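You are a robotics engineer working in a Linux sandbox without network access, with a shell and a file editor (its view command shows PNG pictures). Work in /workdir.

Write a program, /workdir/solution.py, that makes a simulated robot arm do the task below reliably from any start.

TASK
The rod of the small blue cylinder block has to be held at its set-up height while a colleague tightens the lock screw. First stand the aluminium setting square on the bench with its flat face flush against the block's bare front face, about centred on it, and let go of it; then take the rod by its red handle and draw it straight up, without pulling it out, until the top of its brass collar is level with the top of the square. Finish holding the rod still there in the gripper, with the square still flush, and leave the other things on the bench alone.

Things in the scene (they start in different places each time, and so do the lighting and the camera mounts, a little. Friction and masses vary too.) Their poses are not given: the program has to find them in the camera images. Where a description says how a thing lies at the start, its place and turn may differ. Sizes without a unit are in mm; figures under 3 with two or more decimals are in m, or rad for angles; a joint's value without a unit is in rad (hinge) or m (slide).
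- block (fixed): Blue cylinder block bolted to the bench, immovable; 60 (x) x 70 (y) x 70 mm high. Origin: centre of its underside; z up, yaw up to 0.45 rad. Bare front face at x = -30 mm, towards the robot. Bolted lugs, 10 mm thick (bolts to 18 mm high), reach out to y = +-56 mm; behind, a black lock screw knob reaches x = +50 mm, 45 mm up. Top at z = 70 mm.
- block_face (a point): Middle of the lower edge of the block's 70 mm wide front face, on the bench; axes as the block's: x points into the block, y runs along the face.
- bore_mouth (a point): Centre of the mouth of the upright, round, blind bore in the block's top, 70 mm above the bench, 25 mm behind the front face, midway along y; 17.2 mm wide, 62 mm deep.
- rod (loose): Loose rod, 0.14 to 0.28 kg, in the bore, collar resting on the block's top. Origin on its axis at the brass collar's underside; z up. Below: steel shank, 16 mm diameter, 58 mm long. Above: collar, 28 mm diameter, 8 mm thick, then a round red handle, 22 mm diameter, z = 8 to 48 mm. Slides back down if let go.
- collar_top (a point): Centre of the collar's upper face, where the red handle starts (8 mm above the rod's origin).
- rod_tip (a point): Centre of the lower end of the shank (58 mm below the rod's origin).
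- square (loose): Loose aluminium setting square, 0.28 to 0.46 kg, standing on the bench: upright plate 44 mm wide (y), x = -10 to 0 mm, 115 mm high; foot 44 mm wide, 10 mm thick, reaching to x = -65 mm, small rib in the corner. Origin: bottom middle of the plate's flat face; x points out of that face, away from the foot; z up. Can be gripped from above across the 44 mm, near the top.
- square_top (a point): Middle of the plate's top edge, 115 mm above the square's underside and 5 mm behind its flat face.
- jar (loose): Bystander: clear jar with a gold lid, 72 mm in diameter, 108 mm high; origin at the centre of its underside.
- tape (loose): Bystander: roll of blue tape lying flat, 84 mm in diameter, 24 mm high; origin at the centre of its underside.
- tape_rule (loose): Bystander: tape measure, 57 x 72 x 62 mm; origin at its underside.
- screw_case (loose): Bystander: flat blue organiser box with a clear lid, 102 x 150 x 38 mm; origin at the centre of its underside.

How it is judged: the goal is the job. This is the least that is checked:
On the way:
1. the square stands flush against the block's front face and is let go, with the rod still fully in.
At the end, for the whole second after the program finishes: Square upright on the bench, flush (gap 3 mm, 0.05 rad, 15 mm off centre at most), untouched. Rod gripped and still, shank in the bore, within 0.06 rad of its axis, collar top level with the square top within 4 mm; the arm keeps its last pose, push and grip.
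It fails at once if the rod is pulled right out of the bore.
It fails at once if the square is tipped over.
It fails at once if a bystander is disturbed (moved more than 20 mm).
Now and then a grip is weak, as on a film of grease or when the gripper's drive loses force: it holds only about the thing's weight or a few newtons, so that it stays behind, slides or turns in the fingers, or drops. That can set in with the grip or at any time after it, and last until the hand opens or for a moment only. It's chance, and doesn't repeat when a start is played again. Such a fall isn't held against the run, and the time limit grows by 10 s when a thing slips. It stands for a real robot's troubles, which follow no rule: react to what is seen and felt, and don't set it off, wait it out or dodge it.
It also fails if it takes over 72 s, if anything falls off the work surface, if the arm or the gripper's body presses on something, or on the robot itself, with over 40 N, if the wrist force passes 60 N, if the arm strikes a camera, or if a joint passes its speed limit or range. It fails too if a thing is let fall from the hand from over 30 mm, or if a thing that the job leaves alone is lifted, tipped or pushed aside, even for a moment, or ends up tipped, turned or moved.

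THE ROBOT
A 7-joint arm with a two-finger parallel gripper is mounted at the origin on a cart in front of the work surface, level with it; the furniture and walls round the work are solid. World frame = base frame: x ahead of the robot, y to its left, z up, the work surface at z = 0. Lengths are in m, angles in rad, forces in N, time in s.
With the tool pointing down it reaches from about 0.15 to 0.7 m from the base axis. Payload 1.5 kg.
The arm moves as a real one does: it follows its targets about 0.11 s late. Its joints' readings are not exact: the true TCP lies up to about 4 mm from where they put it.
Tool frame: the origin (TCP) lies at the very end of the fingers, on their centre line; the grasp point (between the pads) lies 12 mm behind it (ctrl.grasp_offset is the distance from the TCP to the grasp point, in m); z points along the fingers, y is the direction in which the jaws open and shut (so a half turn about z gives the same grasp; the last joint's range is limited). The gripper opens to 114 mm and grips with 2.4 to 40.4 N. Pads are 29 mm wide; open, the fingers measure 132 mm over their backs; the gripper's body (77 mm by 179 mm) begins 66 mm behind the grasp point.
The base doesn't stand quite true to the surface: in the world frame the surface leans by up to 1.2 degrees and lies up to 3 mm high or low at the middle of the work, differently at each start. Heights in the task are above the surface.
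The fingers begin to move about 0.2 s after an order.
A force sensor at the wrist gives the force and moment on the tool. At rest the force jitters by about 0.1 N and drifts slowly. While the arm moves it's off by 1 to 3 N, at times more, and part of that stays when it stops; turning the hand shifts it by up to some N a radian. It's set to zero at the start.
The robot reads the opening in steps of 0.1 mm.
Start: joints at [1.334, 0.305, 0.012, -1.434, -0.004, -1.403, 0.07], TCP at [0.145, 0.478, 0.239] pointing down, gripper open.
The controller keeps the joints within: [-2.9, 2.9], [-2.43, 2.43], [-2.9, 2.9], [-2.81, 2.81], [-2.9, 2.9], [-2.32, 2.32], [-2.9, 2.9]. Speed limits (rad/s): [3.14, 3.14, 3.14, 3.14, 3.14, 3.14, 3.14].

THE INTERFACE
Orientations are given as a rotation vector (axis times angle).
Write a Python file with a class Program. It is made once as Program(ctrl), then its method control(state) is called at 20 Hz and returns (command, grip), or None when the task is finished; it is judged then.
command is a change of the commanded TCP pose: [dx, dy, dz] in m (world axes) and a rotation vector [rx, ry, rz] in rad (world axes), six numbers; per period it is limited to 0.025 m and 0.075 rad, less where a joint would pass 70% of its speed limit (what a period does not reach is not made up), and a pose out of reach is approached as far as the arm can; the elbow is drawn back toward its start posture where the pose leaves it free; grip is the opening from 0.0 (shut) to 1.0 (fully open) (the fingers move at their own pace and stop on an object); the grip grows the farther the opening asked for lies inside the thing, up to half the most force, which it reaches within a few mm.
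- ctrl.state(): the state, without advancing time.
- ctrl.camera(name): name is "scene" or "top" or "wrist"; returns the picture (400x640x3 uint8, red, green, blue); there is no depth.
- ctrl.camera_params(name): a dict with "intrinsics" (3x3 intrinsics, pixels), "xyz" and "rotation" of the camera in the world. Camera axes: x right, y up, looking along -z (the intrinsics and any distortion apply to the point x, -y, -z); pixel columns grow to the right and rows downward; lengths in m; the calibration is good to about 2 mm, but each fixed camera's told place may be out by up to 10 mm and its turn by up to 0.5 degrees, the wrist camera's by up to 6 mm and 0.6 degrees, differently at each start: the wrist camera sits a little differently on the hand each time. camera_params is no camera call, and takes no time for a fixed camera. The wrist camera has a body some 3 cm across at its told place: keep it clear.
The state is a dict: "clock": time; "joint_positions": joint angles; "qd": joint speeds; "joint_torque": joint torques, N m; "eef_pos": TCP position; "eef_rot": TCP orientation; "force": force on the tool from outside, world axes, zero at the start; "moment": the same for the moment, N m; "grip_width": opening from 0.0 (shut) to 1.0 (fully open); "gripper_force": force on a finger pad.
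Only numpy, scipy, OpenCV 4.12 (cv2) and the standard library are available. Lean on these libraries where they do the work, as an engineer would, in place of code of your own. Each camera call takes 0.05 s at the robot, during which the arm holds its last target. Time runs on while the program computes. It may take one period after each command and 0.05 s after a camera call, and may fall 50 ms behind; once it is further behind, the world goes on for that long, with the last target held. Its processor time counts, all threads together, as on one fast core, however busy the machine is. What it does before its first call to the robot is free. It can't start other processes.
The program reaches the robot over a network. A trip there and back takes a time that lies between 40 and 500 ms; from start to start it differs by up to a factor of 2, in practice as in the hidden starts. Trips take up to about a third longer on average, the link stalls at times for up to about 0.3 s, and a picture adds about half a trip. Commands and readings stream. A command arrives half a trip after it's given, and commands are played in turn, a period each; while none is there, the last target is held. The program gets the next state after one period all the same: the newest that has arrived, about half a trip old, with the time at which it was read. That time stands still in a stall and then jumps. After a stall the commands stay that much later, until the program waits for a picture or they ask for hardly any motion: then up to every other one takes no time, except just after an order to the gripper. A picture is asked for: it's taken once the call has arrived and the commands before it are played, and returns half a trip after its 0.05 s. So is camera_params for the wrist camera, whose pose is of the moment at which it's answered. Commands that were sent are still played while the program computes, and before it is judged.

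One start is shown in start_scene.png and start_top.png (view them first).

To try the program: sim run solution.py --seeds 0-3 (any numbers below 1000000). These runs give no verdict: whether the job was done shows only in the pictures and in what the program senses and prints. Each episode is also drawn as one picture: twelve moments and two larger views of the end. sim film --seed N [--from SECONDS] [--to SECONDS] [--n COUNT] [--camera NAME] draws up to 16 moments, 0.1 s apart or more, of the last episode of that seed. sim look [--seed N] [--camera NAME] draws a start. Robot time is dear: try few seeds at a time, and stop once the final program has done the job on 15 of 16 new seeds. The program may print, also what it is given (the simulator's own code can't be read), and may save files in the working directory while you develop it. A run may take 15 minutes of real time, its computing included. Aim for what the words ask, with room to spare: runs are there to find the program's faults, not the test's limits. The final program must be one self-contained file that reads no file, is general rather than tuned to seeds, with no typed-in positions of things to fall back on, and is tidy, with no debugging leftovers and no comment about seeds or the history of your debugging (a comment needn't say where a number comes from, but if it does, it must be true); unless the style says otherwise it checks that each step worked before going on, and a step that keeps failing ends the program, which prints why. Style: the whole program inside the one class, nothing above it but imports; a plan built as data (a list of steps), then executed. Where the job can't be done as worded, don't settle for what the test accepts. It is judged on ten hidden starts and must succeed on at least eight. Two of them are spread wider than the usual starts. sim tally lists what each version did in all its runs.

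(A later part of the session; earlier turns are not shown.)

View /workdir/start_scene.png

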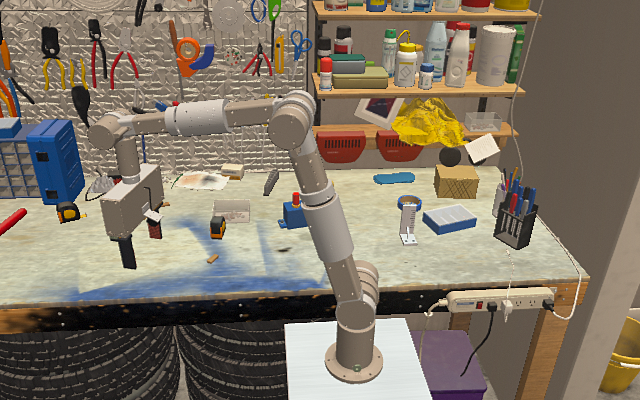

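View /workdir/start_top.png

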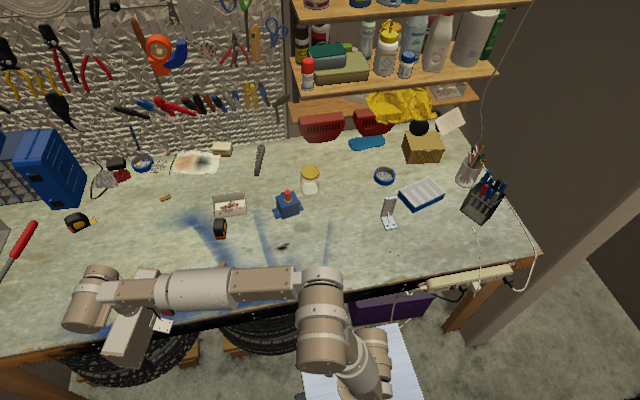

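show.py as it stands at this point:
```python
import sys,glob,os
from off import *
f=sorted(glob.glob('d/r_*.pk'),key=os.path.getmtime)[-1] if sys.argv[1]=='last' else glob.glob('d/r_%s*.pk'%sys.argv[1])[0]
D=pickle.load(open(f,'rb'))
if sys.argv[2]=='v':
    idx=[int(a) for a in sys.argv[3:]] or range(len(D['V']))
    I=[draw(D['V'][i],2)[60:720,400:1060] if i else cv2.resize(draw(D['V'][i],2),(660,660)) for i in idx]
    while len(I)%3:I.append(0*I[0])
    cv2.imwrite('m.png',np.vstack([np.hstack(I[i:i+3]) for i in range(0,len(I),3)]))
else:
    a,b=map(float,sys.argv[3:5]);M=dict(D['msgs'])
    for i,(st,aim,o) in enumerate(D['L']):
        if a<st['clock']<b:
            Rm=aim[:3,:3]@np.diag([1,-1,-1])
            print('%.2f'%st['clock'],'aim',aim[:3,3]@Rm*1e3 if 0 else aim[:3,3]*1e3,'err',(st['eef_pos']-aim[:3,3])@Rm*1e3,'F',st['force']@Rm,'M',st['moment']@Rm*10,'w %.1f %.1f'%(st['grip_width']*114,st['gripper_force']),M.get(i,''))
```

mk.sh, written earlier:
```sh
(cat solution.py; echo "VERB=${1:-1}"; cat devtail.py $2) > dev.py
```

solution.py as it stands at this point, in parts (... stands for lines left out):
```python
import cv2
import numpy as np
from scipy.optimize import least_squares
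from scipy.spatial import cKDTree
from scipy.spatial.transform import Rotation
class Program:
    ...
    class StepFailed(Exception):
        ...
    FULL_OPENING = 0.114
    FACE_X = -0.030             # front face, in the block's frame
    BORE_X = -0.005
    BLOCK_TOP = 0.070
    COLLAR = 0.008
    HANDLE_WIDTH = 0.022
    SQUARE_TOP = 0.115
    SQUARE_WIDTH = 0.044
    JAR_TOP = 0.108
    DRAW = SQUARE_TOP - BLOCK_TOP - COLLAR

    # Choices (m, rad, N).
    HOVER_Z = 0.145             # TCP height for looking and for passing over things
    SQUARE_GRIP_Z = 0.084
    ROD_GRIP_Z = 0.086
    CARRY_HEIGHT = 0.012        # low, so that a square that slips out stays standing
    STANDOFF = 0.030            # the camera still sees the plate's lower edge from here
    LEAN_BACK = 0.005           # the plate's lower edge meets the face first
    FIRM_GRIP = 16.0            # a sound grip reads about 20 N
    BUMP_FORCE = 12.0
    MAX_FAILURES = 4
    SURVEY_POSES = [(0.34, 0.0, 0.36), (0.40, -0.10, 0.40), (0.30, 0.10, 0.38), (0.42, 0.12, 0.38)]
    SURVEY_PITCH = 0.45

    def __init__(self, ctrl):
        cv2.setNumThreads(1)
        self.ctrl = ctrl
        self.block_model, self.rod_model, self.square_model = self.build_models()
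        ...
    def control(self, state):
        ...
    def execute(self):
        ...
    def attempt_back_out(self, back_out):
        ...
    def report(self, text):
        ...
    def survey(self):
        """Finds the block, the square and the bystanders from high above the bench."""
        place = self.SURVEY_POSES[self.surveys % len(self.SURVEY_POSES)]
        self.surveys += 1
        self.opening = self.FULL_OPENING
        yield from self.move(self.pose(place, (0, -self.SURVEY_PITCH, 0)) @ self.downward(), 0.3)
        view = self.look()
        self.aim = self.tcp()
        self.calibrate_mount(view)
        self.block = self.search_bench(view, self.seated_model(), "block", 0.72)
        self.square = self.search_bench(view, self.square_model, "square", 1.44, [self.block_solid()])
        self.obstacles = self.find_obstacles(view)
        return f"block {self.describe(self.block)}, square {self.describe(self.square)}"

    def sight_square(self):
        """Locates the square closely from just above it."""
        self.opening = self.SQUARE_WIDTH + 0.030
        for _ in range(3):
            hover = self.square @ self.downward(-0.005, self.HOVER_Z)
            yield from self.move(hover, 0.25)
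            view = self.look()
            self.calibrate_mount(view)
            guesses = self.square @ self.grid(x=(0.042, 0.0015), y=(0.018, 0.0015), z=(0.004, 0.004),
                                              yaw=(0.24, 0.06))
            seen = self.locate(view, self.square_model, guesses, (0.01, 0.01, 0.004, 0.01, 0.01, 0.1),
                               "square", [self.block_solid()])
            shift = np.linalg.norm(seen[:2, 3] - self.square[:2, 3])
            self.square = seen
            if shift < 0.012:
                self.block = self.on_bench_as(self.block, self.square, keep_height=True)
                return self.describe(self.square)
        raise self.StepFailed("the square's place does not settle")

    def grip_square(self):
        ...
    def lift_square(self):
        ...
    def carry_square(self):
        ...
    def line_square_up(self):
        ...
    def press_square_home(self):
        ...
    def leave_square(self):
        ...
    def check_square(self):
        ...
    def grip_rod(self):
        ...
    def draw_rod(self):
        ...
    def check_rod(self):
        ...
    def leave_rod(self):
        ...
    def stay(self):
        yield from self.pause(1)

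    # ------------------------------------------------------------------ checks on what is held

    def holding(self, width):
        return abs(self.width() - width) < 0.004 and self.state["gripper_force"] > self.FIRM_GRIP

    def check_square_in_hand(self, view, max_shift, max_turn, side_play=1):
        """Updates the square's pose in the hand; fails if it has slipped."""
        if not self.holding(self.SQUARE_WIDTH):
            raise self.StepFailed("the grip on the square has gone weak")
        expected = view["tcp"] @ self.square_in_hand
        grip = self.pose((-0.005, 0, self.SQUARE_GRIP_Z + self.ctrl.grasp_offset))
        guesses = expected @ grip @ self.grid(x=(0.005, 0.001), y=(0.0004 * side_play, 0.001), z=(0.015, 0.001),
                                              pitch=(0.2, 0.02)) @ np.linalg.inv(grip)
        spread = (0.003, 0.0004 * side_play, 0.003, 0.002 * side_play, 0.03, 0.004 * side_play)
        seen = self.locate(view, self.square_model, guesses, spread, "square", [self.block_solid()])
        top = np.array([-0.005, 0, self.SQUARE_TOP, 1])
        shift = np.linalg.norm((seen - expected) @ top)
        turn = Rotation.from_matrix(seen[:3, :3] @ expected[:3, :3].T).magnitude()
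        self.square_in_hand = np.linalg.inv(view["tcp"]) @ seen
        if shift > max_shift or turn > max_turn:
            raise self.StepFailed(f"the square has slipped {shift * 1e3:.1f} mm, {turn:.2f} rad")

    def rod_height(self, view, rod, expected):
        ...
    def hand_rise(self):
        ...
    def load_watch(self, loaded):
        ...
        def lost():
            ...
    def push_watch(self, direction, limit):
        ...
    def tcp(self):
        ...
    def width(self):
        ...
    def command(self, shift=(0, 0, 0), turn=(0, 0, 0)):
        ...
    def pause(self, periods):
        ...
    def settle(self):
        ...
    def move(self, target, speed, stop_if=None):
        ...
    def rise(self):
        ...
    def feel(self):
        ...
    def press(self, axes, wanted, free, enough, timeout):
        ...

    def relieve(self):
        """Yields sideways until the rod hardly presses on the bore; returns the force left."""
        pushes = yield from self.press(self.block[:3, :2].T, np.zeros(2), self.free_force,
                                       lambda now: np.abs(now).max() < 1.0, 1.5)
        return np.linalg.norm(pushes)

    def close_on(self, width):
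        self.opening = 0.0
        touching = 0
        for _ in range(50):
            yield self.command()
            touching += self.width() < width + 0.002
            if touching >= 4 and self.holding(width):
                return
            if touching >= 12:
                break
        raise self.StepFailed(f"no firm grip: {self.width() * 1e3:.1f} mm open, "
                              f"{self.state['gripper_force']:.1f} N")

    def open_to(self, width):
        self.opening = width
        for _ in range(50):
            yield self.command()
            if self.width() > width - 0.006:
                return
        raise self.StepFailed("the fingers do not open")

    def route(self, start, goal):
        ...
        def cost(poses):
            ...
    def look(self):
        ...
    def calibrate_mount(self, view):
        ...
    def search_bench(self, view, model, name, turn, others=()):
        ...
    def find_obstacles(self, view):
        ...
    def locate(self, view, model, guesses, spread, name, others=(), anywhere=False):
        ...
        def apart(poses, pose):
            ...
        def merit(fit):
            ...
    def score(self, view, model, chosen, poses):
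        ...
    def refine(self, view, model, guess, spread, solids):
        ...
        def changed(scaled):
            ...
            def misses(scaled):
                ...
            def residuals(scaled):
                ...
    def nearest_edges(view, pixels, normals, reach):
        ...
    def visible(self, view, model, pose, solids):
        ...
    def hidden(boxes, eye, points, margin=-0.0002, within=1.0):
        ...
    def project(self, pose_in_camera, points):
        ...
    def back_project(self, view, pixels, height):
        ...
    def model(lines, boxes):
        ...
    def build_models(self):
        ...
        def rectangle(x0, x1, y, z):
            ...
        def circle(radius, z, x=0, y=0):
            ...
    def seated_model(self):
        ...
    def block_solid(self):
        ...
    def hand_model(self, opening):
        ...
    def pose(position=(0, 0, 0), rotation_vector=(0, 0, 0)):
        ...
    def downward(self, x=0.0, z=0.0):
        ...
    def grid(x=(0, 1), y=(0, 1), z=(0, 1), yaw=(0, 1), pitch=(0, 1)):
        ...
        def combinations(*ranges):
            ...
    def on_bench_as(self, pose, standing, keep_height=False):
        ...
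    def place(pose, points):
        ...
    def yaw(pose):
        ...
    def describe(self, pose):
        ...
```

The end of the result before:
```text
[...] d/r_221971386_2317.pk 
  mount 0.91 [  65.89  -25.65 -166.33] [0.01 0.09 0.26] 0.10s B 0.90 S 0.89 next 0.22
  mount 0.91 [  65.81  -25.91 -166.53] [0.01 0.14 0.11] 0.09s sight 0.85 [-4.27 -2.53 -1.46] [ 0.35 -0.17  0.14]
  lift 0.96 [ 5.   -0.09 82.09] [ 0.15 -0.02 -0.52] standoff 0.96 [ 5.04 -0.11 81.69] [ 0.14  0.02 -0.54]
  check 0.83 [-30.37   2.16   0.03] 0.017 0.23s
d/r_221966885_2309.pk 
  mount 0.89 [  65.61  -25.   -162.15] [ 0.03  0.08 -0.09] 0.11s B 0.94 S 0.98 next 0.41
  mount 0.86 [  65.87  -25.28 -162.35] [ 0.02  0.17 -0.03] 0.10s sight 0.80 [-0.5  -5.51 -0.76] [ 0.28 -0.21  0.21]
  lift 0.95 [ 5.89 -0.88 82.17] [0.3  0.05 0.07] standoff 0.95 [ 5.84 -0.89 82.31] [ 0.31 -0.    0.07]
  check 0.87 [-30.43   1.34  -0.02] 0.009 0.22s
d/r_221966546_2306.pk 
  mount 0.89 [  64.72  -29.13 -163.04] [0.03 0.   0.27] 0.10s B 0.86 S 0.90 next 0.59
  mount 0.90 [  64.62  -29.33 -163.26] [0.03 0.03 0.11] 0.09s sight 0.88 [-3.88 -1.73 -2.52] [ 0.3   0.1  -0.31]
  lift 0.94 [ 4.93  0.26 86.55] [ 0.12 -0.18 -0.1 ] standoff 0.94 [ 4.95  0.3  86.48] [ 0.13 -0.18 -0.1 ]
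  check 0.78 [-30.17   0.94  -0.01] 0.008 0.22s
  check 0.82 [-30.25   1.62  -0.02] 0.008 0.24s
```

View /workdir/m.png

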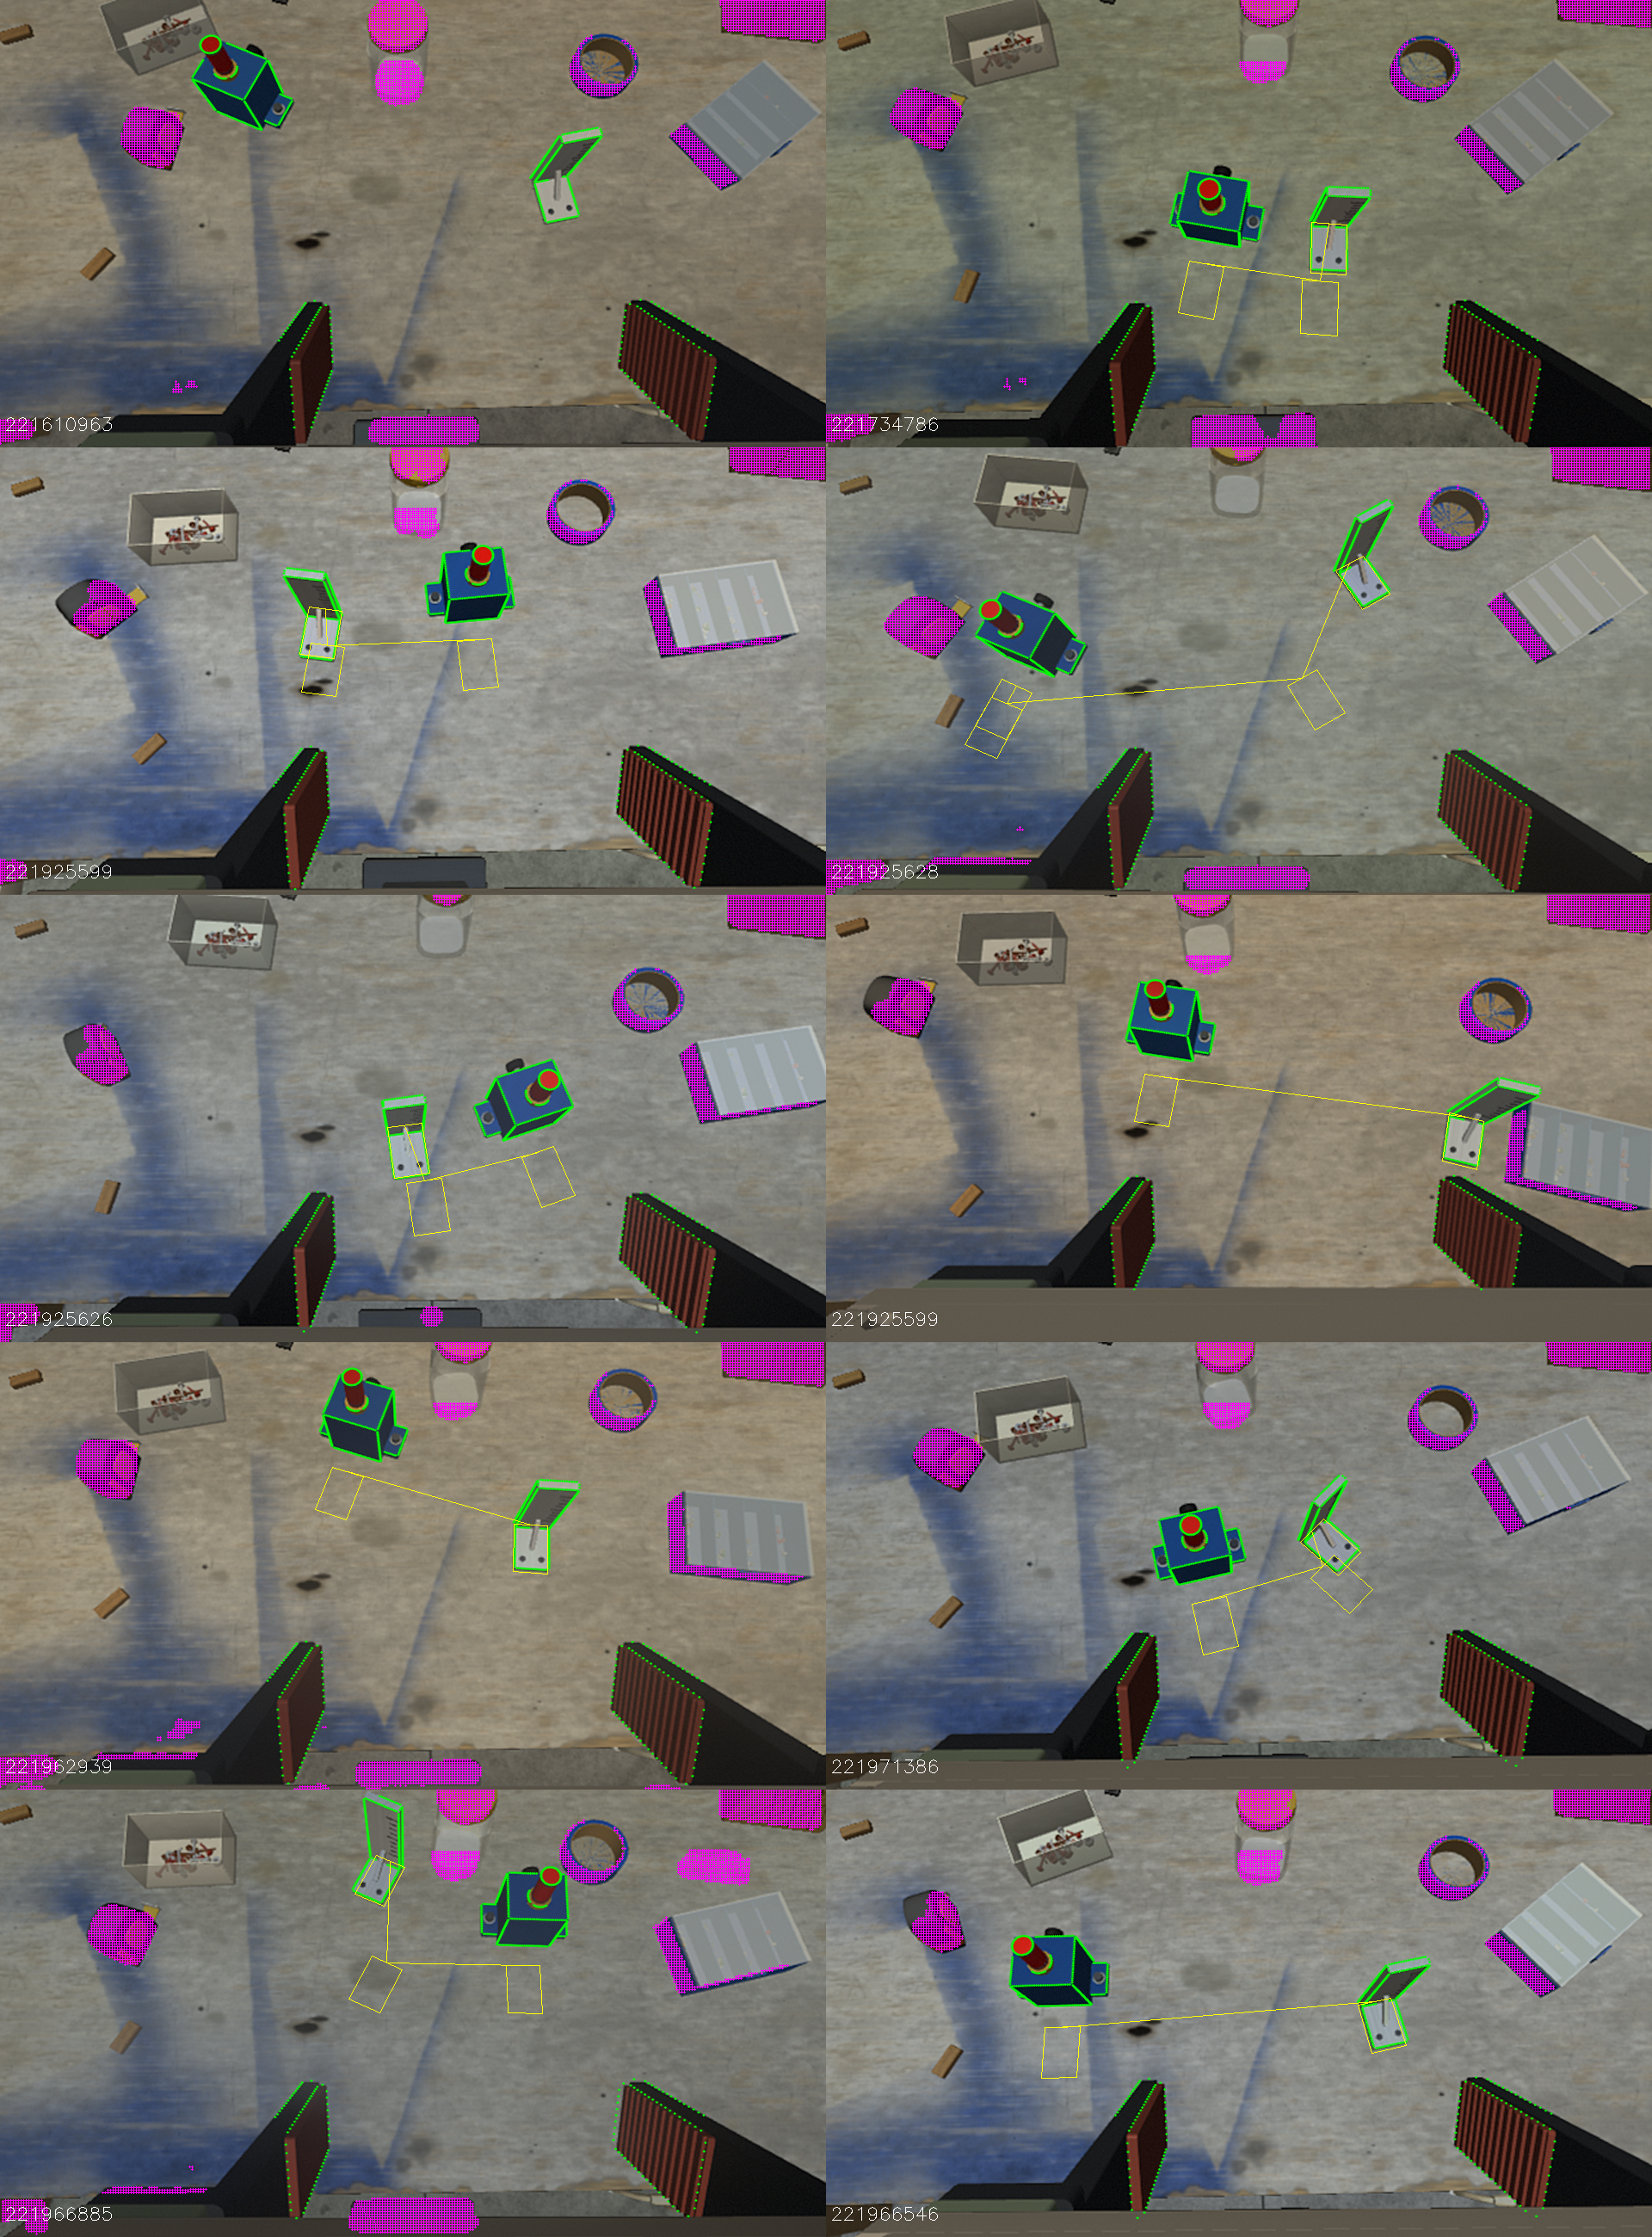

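```bash
cd /workdir; python3 - <<'E'
exec(open('ed.py').read())
rep("[(0.34, 0.0, 0.36), (0.40, -0.10, 0.40), (0.30, 0.10, 0.38), (0.42, 0.12, 0.38)]","[(0.345, 0.0, 0.385), (0.40, -0.10, 0.40), (0.30, 0.10, 0.38), (0.42, 0.12, 0.38)]")
rep("SQUARE_GRIP_Z = 0.084","SQUARE_GRIP_Z = 0.086")
save()
E
cat > slip.py <<'E'
P2=Program
class Program(P2):
    todo=[('lift square: done',2.0,.0437),('carry square: done',1.0,.0437),('grip rod',1.7,.0219)]
    weak=None;t0=None
    def report(s,t):
        super().report(t)
        if s.todo and not s.weak and t.startswith(s.todo[0][0]) and 'failed' not in t: s.t0=s.state['clock']
    def holding(s,w): return abs(s.width()-w)<.004 if s.weak else super().holding(w)
    def control(s,st):
        r=super().control(st)
        if s.t0 and st['clock']>s.t0+s.todo[0][1]:
            s.weak=s.todo[0][2];s.todo=s.todo[1:];s.t0=None;print('   ** slack',round(st['clock'],1))
        if s.opening>0: s.weak=None
        return (r[0],s.weak/.114) if r and s.weak else r
E
sh mk.sh 0 slip.py; sim run dev.py --seeds 104,28
```

```text
seed 104: ran (39.74 s, 2.75 s of it while the program computed)
  peaks (forces smoothed over 0.04 s; joint_speed as a share of its limit): {'wrist_N': 8.16, 'joint_speed': 0.29}
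  printed:
      3.6 s  survey: block at (0.692, 0.084, -0.002), yaw -0.33, square at (0.563, -0.136, -0.005), yaw -0.07
      7.6 s  sight square: at (0.559, -0.137, -0.006), yaw -0.06
     10.3 s  grip square: 43.8 mm wide, 20 N
     11.6 s  lift square: done
       ** slack 13.6
     15.0 s  carry square: done
     17.0 s  line square up: done
     18.8 s  press square home: 4.5 N on the face after 3.8 mm, 2.1 N on the bench after 6.2 mm
     20.5 s  let go of square: done
     21.8 s  check square: gap 0.3 mm, 1.2 mm off centre, turned 0.012 rad
     25.7 s  grip rod: 21.8 mm wide, side force 0.3 N
     28.1 s  draw rod failed: the grip on the rod has gone weak
     30.9 s  check square: gap 0.1 mm, 1.1 mm off centre, turned 0.010 rad
     34.7 s  grip rod: 21.5 mm wide, side force 0.1 N
     37.2 s  draw rod: side force 0.4 N
     38.2 s  check rod: collar +0.7 mm from level by sight, +0.0 mm by the arm's readings, slid 0.2 mm
    log 222208504_2539 h95 b90 s88 h95 s87 s97 s96 b86 b79 s85 r98 b81 b77 s88 r98 b79 r98 b82 r99 b84
seed 28: ran (35.73 s, 2.55 s of it while the program computed)
  peaks (forces smoothed over 0.04 s; joint_speed as a share of its limit): {'wrist_N': 9.02, 'joint_speed': 0.53}
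  printed:
      4.0 s  survey: block at (0.650, 0.111, 0.001), yaw -0.40, square at (0.446, -0.267, -0.001), yaw 0.34
      8.6 s  sight square: at (0.441, -0.266, -0.004), yaw 0.35
     11.6 s  grip square: 43.8 mm wide, 20 N
     13.3 s  lift square: done
       ** slack 15.3
     18.5 s  carry square: done
     20.5 s  line square up: done
     22.9 s  press square home: 3.9 N on the face after 3.1 mm, 2.5 N on the bench after 6.9 mm
     24.8 s  let go of square: done
     26.1 s  check square: gap 0.2 mm, 2.7 mm off centre, turned 0.010 rad
     30.4 s  grip rod: 21.5 mm wide, side force 0.1 N
     32.9 s  draw rod: side force 0.2 N
     34.1 s  check rod: collar -0.1 mm from level by sight, +0.1 mm by the arm's readings, slid 0.2 mm
    log 222208787_2540 h93 b87 s99 h96 s93 s93 s93 b82 b86 s91 r97 b81 r98 b82 r98 b81
seed 28 drawn, picture: /workdir/pics/film_18_28.png
seed 104 drawn, picture: /workdir/pics/film_18_104.png
2 run
```

```bash
cd /workdir; python3 show.py 222208504 l 13.4 14.8 | awk 'NR%3==0'; python3 show.py 222208504 l 24.6 28.2 | awk 'NR%3==0'
```

```text
13.52 aim [614.05  50.14  94.9 ] err [ -2.34 -41.88   3.8 ] F [-0.85 -1.34 -5.28] M [-0.27 -0.54  0.03] w 43.8 20.2 
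13.68 aim [619.55  67.51  95.2 ] err [ -1.59 -35.24   3.87] F [ 0.49 -0.23 -3.66] M [-0.27 -0.55  0.05] w 43.8 20.2 
13.82 aim [624.14  82.02  95.46] err [ -1.16 -30.93   3.92] F [-0.9  -0.63 -3.59] M [-0.27 -0.54  0.13] w 43.8 20.2 
13.98 aim [627.67  93.17  95.65] err [ -0.98 -23.32   4.  ] F [-0.64 -0.75 -5.15] M [-0.22 -0.47  0.06] w 43.8 20.2 
14.11 aim [630.02 100.58  95.78] err [ -0.61 -18.74   3.13] F [-0.29 -0.1  -3.7 ] M [-0.01 -0.63  0.07] w 43.8 20.2 
14.28 aim [631.1  104.    95.84] err [ -0.28 -10.19   1.14] F [-0.5  -0.   -4.11] M [-0.16 -0.55  0.02] w 43.8 20.2 
14.43 aim [631.17 104.23  95.85] err [-0.07 -3.52  0.36] F [ 0.8   0.07 -4.44] M [-0.13 -0.72  0.02] w 43.8 7.1 
24.73 aim [690.09  82.57  81.85] err [0.09 0.07 0.12] F [-0.19 -0.6  -0.  ] M [-0.42 -0.24  0.04] w 41.9 0.0 
24.90 aim [690.09  82.57  81.85] err [0.05 0.05 0.08] F [-0.04 -0.66  0.  ] M [-0.46 -0.27  0.04] w 38.9 0.0 
25.04 aim [690.09  82.57  81.85] err [ 0.08 -0.05  0.07] F [-0.09 -0.58  0.1 ] M [-0.44 -0.23  0.04] w 24.3 0.0 
25.21 aim [690.09  82.57  81.85] err [ 0.08 -0.27  0.08] F [-0.17 -0.78 -0.06] M [-0.43 -0.23  0.01] w 21.5 20.2 
25.36 aim [690.09  82.3   81.85] err [ 0.   -0.    0.08] F [-0.17 -0.89  0.04] M [-0.79 -0.28  0.  ] w 21.8 7.7 
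25.99 aim [690.09  82.3   82.44] err [-0.07  0.02 -0.62] F [ 0.   -1.07  0.67] M [-1.23 -0.5  -0.  ] w 21.8 7.6 
26.13 aim [690.11  82.28  84.2 ] err [-0.08  0.02 -2.38] F [ 0.16 -1.19  0.69] M [-1.23 -0.63  0.09] w 21.8 7.6 
26.29 aim [690.13  82.25  86.99] err [-0.08  0.01 -5.18] F [ 0.11 -0.97  0.6 ] M [-1.1  -0.71  0.01] w 21.8 7.6 
26.44 aim [690.17  82.21  90.65] err [-0.88 -0.04 -8.89] F [ 0.03 -0.4  -0.05] M [ 0.08 -1.37  0.04] w 21.8 7.6 
26.60 aim [690.21  82.16  94.93] err [ -2.37   0.36 -11.81] F [-0.16 -1.   -0.83] M [-0.96 -0.45  0.01] w 21.8 7.6 
26.75 aim [690.25  82.12  99.56] err [ -2.02   0.34 -12.47] F [-0.16 -0.78 -1.01] M [-0.61 -0.24  0.04] w 21.8 7.6 
26.88 aim [690.29  82.07 104.24] err [ -1.09   0.33 -11.39] F [-0.24 -0.61 -0.81] M [-0.59 -0.21  0.02] w 21.8 7.6 
27.04 aim [690.33  82.02 108.67] err [-0.39  0.27 -9.55] F [-0.48 -0.63 -1.2 ] M [-0.61 -0.24  0.07] w 21.6 7.6 
27.19 aim [690.37  81.98 112.57] err [-0.15  0.26 -8.27] F [-0.32 -0.36 -1.01] M [-0.43 -0.22  0.02] w 21.5 7.6 
27.34 aim [690.4   81.94 115.67] err [-0.06  0.27 -6.82] F [-0.31 -0.71 -1.04] M [-0.34 -0.29 -0.03] w 21.4 7.6 
27.50 aim [690.42  81.92 117.79] err [ 0.    0.4  -4.84] F [-0.59  0.21  0.96] M [ 0.04 -0.03  0.02] w 19.4 8.9 
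27.65 aim [690.43  81.91 118.78] err [ 0.2  -0.03 -2.21] F [-0.2  -0.39 -0.22] M [-0.41 -0.23  0.04] w 1.2 0.0 
27.80 aim [690.43  81.91 118.84] err [-0.39 -0.11 -1.08] F [ 0.11 -0.54 -0.46] M [-0.46 -0.37  0.04] w 0.4 0.0 
28.10 aim [690.45  81.89 120.94] err [ 0.22  0.41 -2.07] F [-0.01 -0.88 -0.21] M [-0.48 -0.31  0.06] w 0.4 0.0
```

```bash
cd /workdir; python3 - <<'E'
exec(open('ed.py').read())
import re
s=re.sub(r'if not self\.holding\((self\.\w+)\):\n\s+raise self\.StepFailed\("the grip on the \w+ has gone weak"\)',r'self.require_grip(\1)',s)
rep("    def check_square_in_hand(self",'''    def require_grip(self, width):
        if not self.holding(width):
            raise self.StepFailed(f"weak grip: {self.width() * 1e3:.1f} mm open, "
                                  f"{self.state['gripper_force']:.1f} N")

    def check_square_in_hand(self''')
rep("""        view = self.look()
        seat =""","""        view = self.look()
        self.require_grip(self.HANDLE_WIDTH)
        seat =""")
between("    def close_on","    def open_to",'''    def close_on(self, width):
        self.opening = width - 0.010
        touching = 0
        for _ in range(50):
            yield self.command()
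            touching += self.width() < width + 0.002
            if touching >= (4 if self.holding(width) else 14):
                break
        self.require_grip(width)

''')
save()
E
sed -i "s/todo=\[(.*/todo=[('lift square: done',1.8,.04402),('carry square: done',0.8,.04402)]/; s/if s.opening>0: s.weak/if s.opening>.04: s.weak/" slip.py
sh mk.sh 0 slip.py; sim run dev.py --seeds 104,28
```

```text
seed 104: ran (39.8 s, 2.8 s of it while the program computed)
  peaks (forces smoothed over 0.04 s; joint_speed as a share of its limit): {'wrist_N': 4.66, 'joint_speed': 0.29}
  printed:
      3.6 s  survey: block at (0.692, 0.084, -0.002), yaw -0.33, square at (0.563, -0.136, -0.005), yaw -0.07
      7.6 s  sight square: at (0.559, -0.137, -0.007), yaw -0.06
     10.3 s  grip square: 43.8 mm wide, 20 N
     11.4 s  lift square: done
       ** slack 13.2
     15.3 s  carry square failed: the square has slipped 20.6 mm, 0.00 rad
     18.3 s  sight square: at (0.629, 0.073, -0.006), yaw -0.30
     20.4 s  grip square: 43.8 mm wide, 20 N
     21.8 s  lift square: done
     23.4 s  carry square: done
       ** slack 24.2
     25.1 s  line square up: done
     27.9 s  press square home failed: -0.3 N on the face after 10.5 mm, -0.0 N on the bench after 12.3 mm
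     30.9 s  check square: gap 1.4 mm, 0.9 mm off centre, turned 0.012 rad
     34.7 s  grip rod: 21.5 mm wide, side force 0.1 N
     37.3 s  draw rod: side force 0.3 N
     38.3 s  check rod: collar +0.2 mm from level by sight, +0.1 mm by the arm's readings, slid 0.0 mm
    log 222288583_2632 h95 b90 s88 h95 s86 s96 s94 h95 s92 s98 s97 b86 b77 s55 r98 b81 r99 b84 r99 b84
seed 28: ran (67.19 s, 3.61 s of it while the program computed)
  peaks (forces smoothed over 0.04 s; joint_speed as a share of its limit): {'wrist_N': 6.35, 'joint_speed': 0.53}
  printed:
      4.0 s  survey: block at (0.650, 0.111, 0.001), yaw -0.40, square at (0.446, -0.267, -0.001), yaw 0.34
      8.2 s  sight square: at (0.441, -0.266, -0.004), yaw 0.35
     11.1 s  grip square: 43.8 mm wide, 20 N
     12.5 s  lift square: done
       ** slack 14.3
     16.8 s  carry square failed: the square has slipped 13.5 mm, 0.00 rad
     20.1 s  sight square: at (0.514, -0.074, -0.004), yaw -0.06
     22.3 s  grip square: 43.8 mm wide, 20 N
     23.9 s  lift square: done
     26.9 s  carry square: done
       ** slack 27.7
     28.8 s  line square up: done
     31.7 s  press square home failed: -0.2 N on the face after 12.1 mm, 0.5 N on the bench after 9.8 mm
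     35.3 s  check square failed: gap 4.7 mm, 1.0 mm off centre, turned -0.021 rad
     37.0 s  sight square: at (0.608, 0.128, -0.002), yaw -0.42
     39.5 s  grip square: 43.8 mm wide, 20 N
     41.5 s  lift square: done
     42.8 s  carry square: done
     44.8 s  line square up: done
     46.9 s  press square home: 2.4 N on the face after 3.2 mm, 1.9 N on the bench after 6.5 mm
     48.8 s  let go of square: done
     49.8 s  check square: gap 0.0 mm, 3.0 mm off centre, turned 0.005 rad
     54.1 s  grip rod failed: weak grip: 21.6 mm open, 8.5 N
     57.6 s  check square: gap 0.0 mm, 2.6 mm off centre, turned 0.002 rad
     61.8 s  grip rod: 21.5 mm wide, side force 0.1 N
     64.4 s  draw rod: side force 0.0 N
     65.6 s  check rod: collar -0.8 mm from level by sight, -0.3 mm by the arm's readings, slid 0.2 mm
    log 222288553_2633 h93 b87 s99 h95 s91 s93 s75 h96 s91 s93 s90 b84 b85 s58 h96 s91 s94 s93 b86 b88 s91 b86 s89 r98 b79 r98 b81 r98 b81
seed 28 drawn, picture: /workdir/pics/film_20_28.png
seed 104 drawn, picture: /workdir/pics/film_20_104.png
2 run
```

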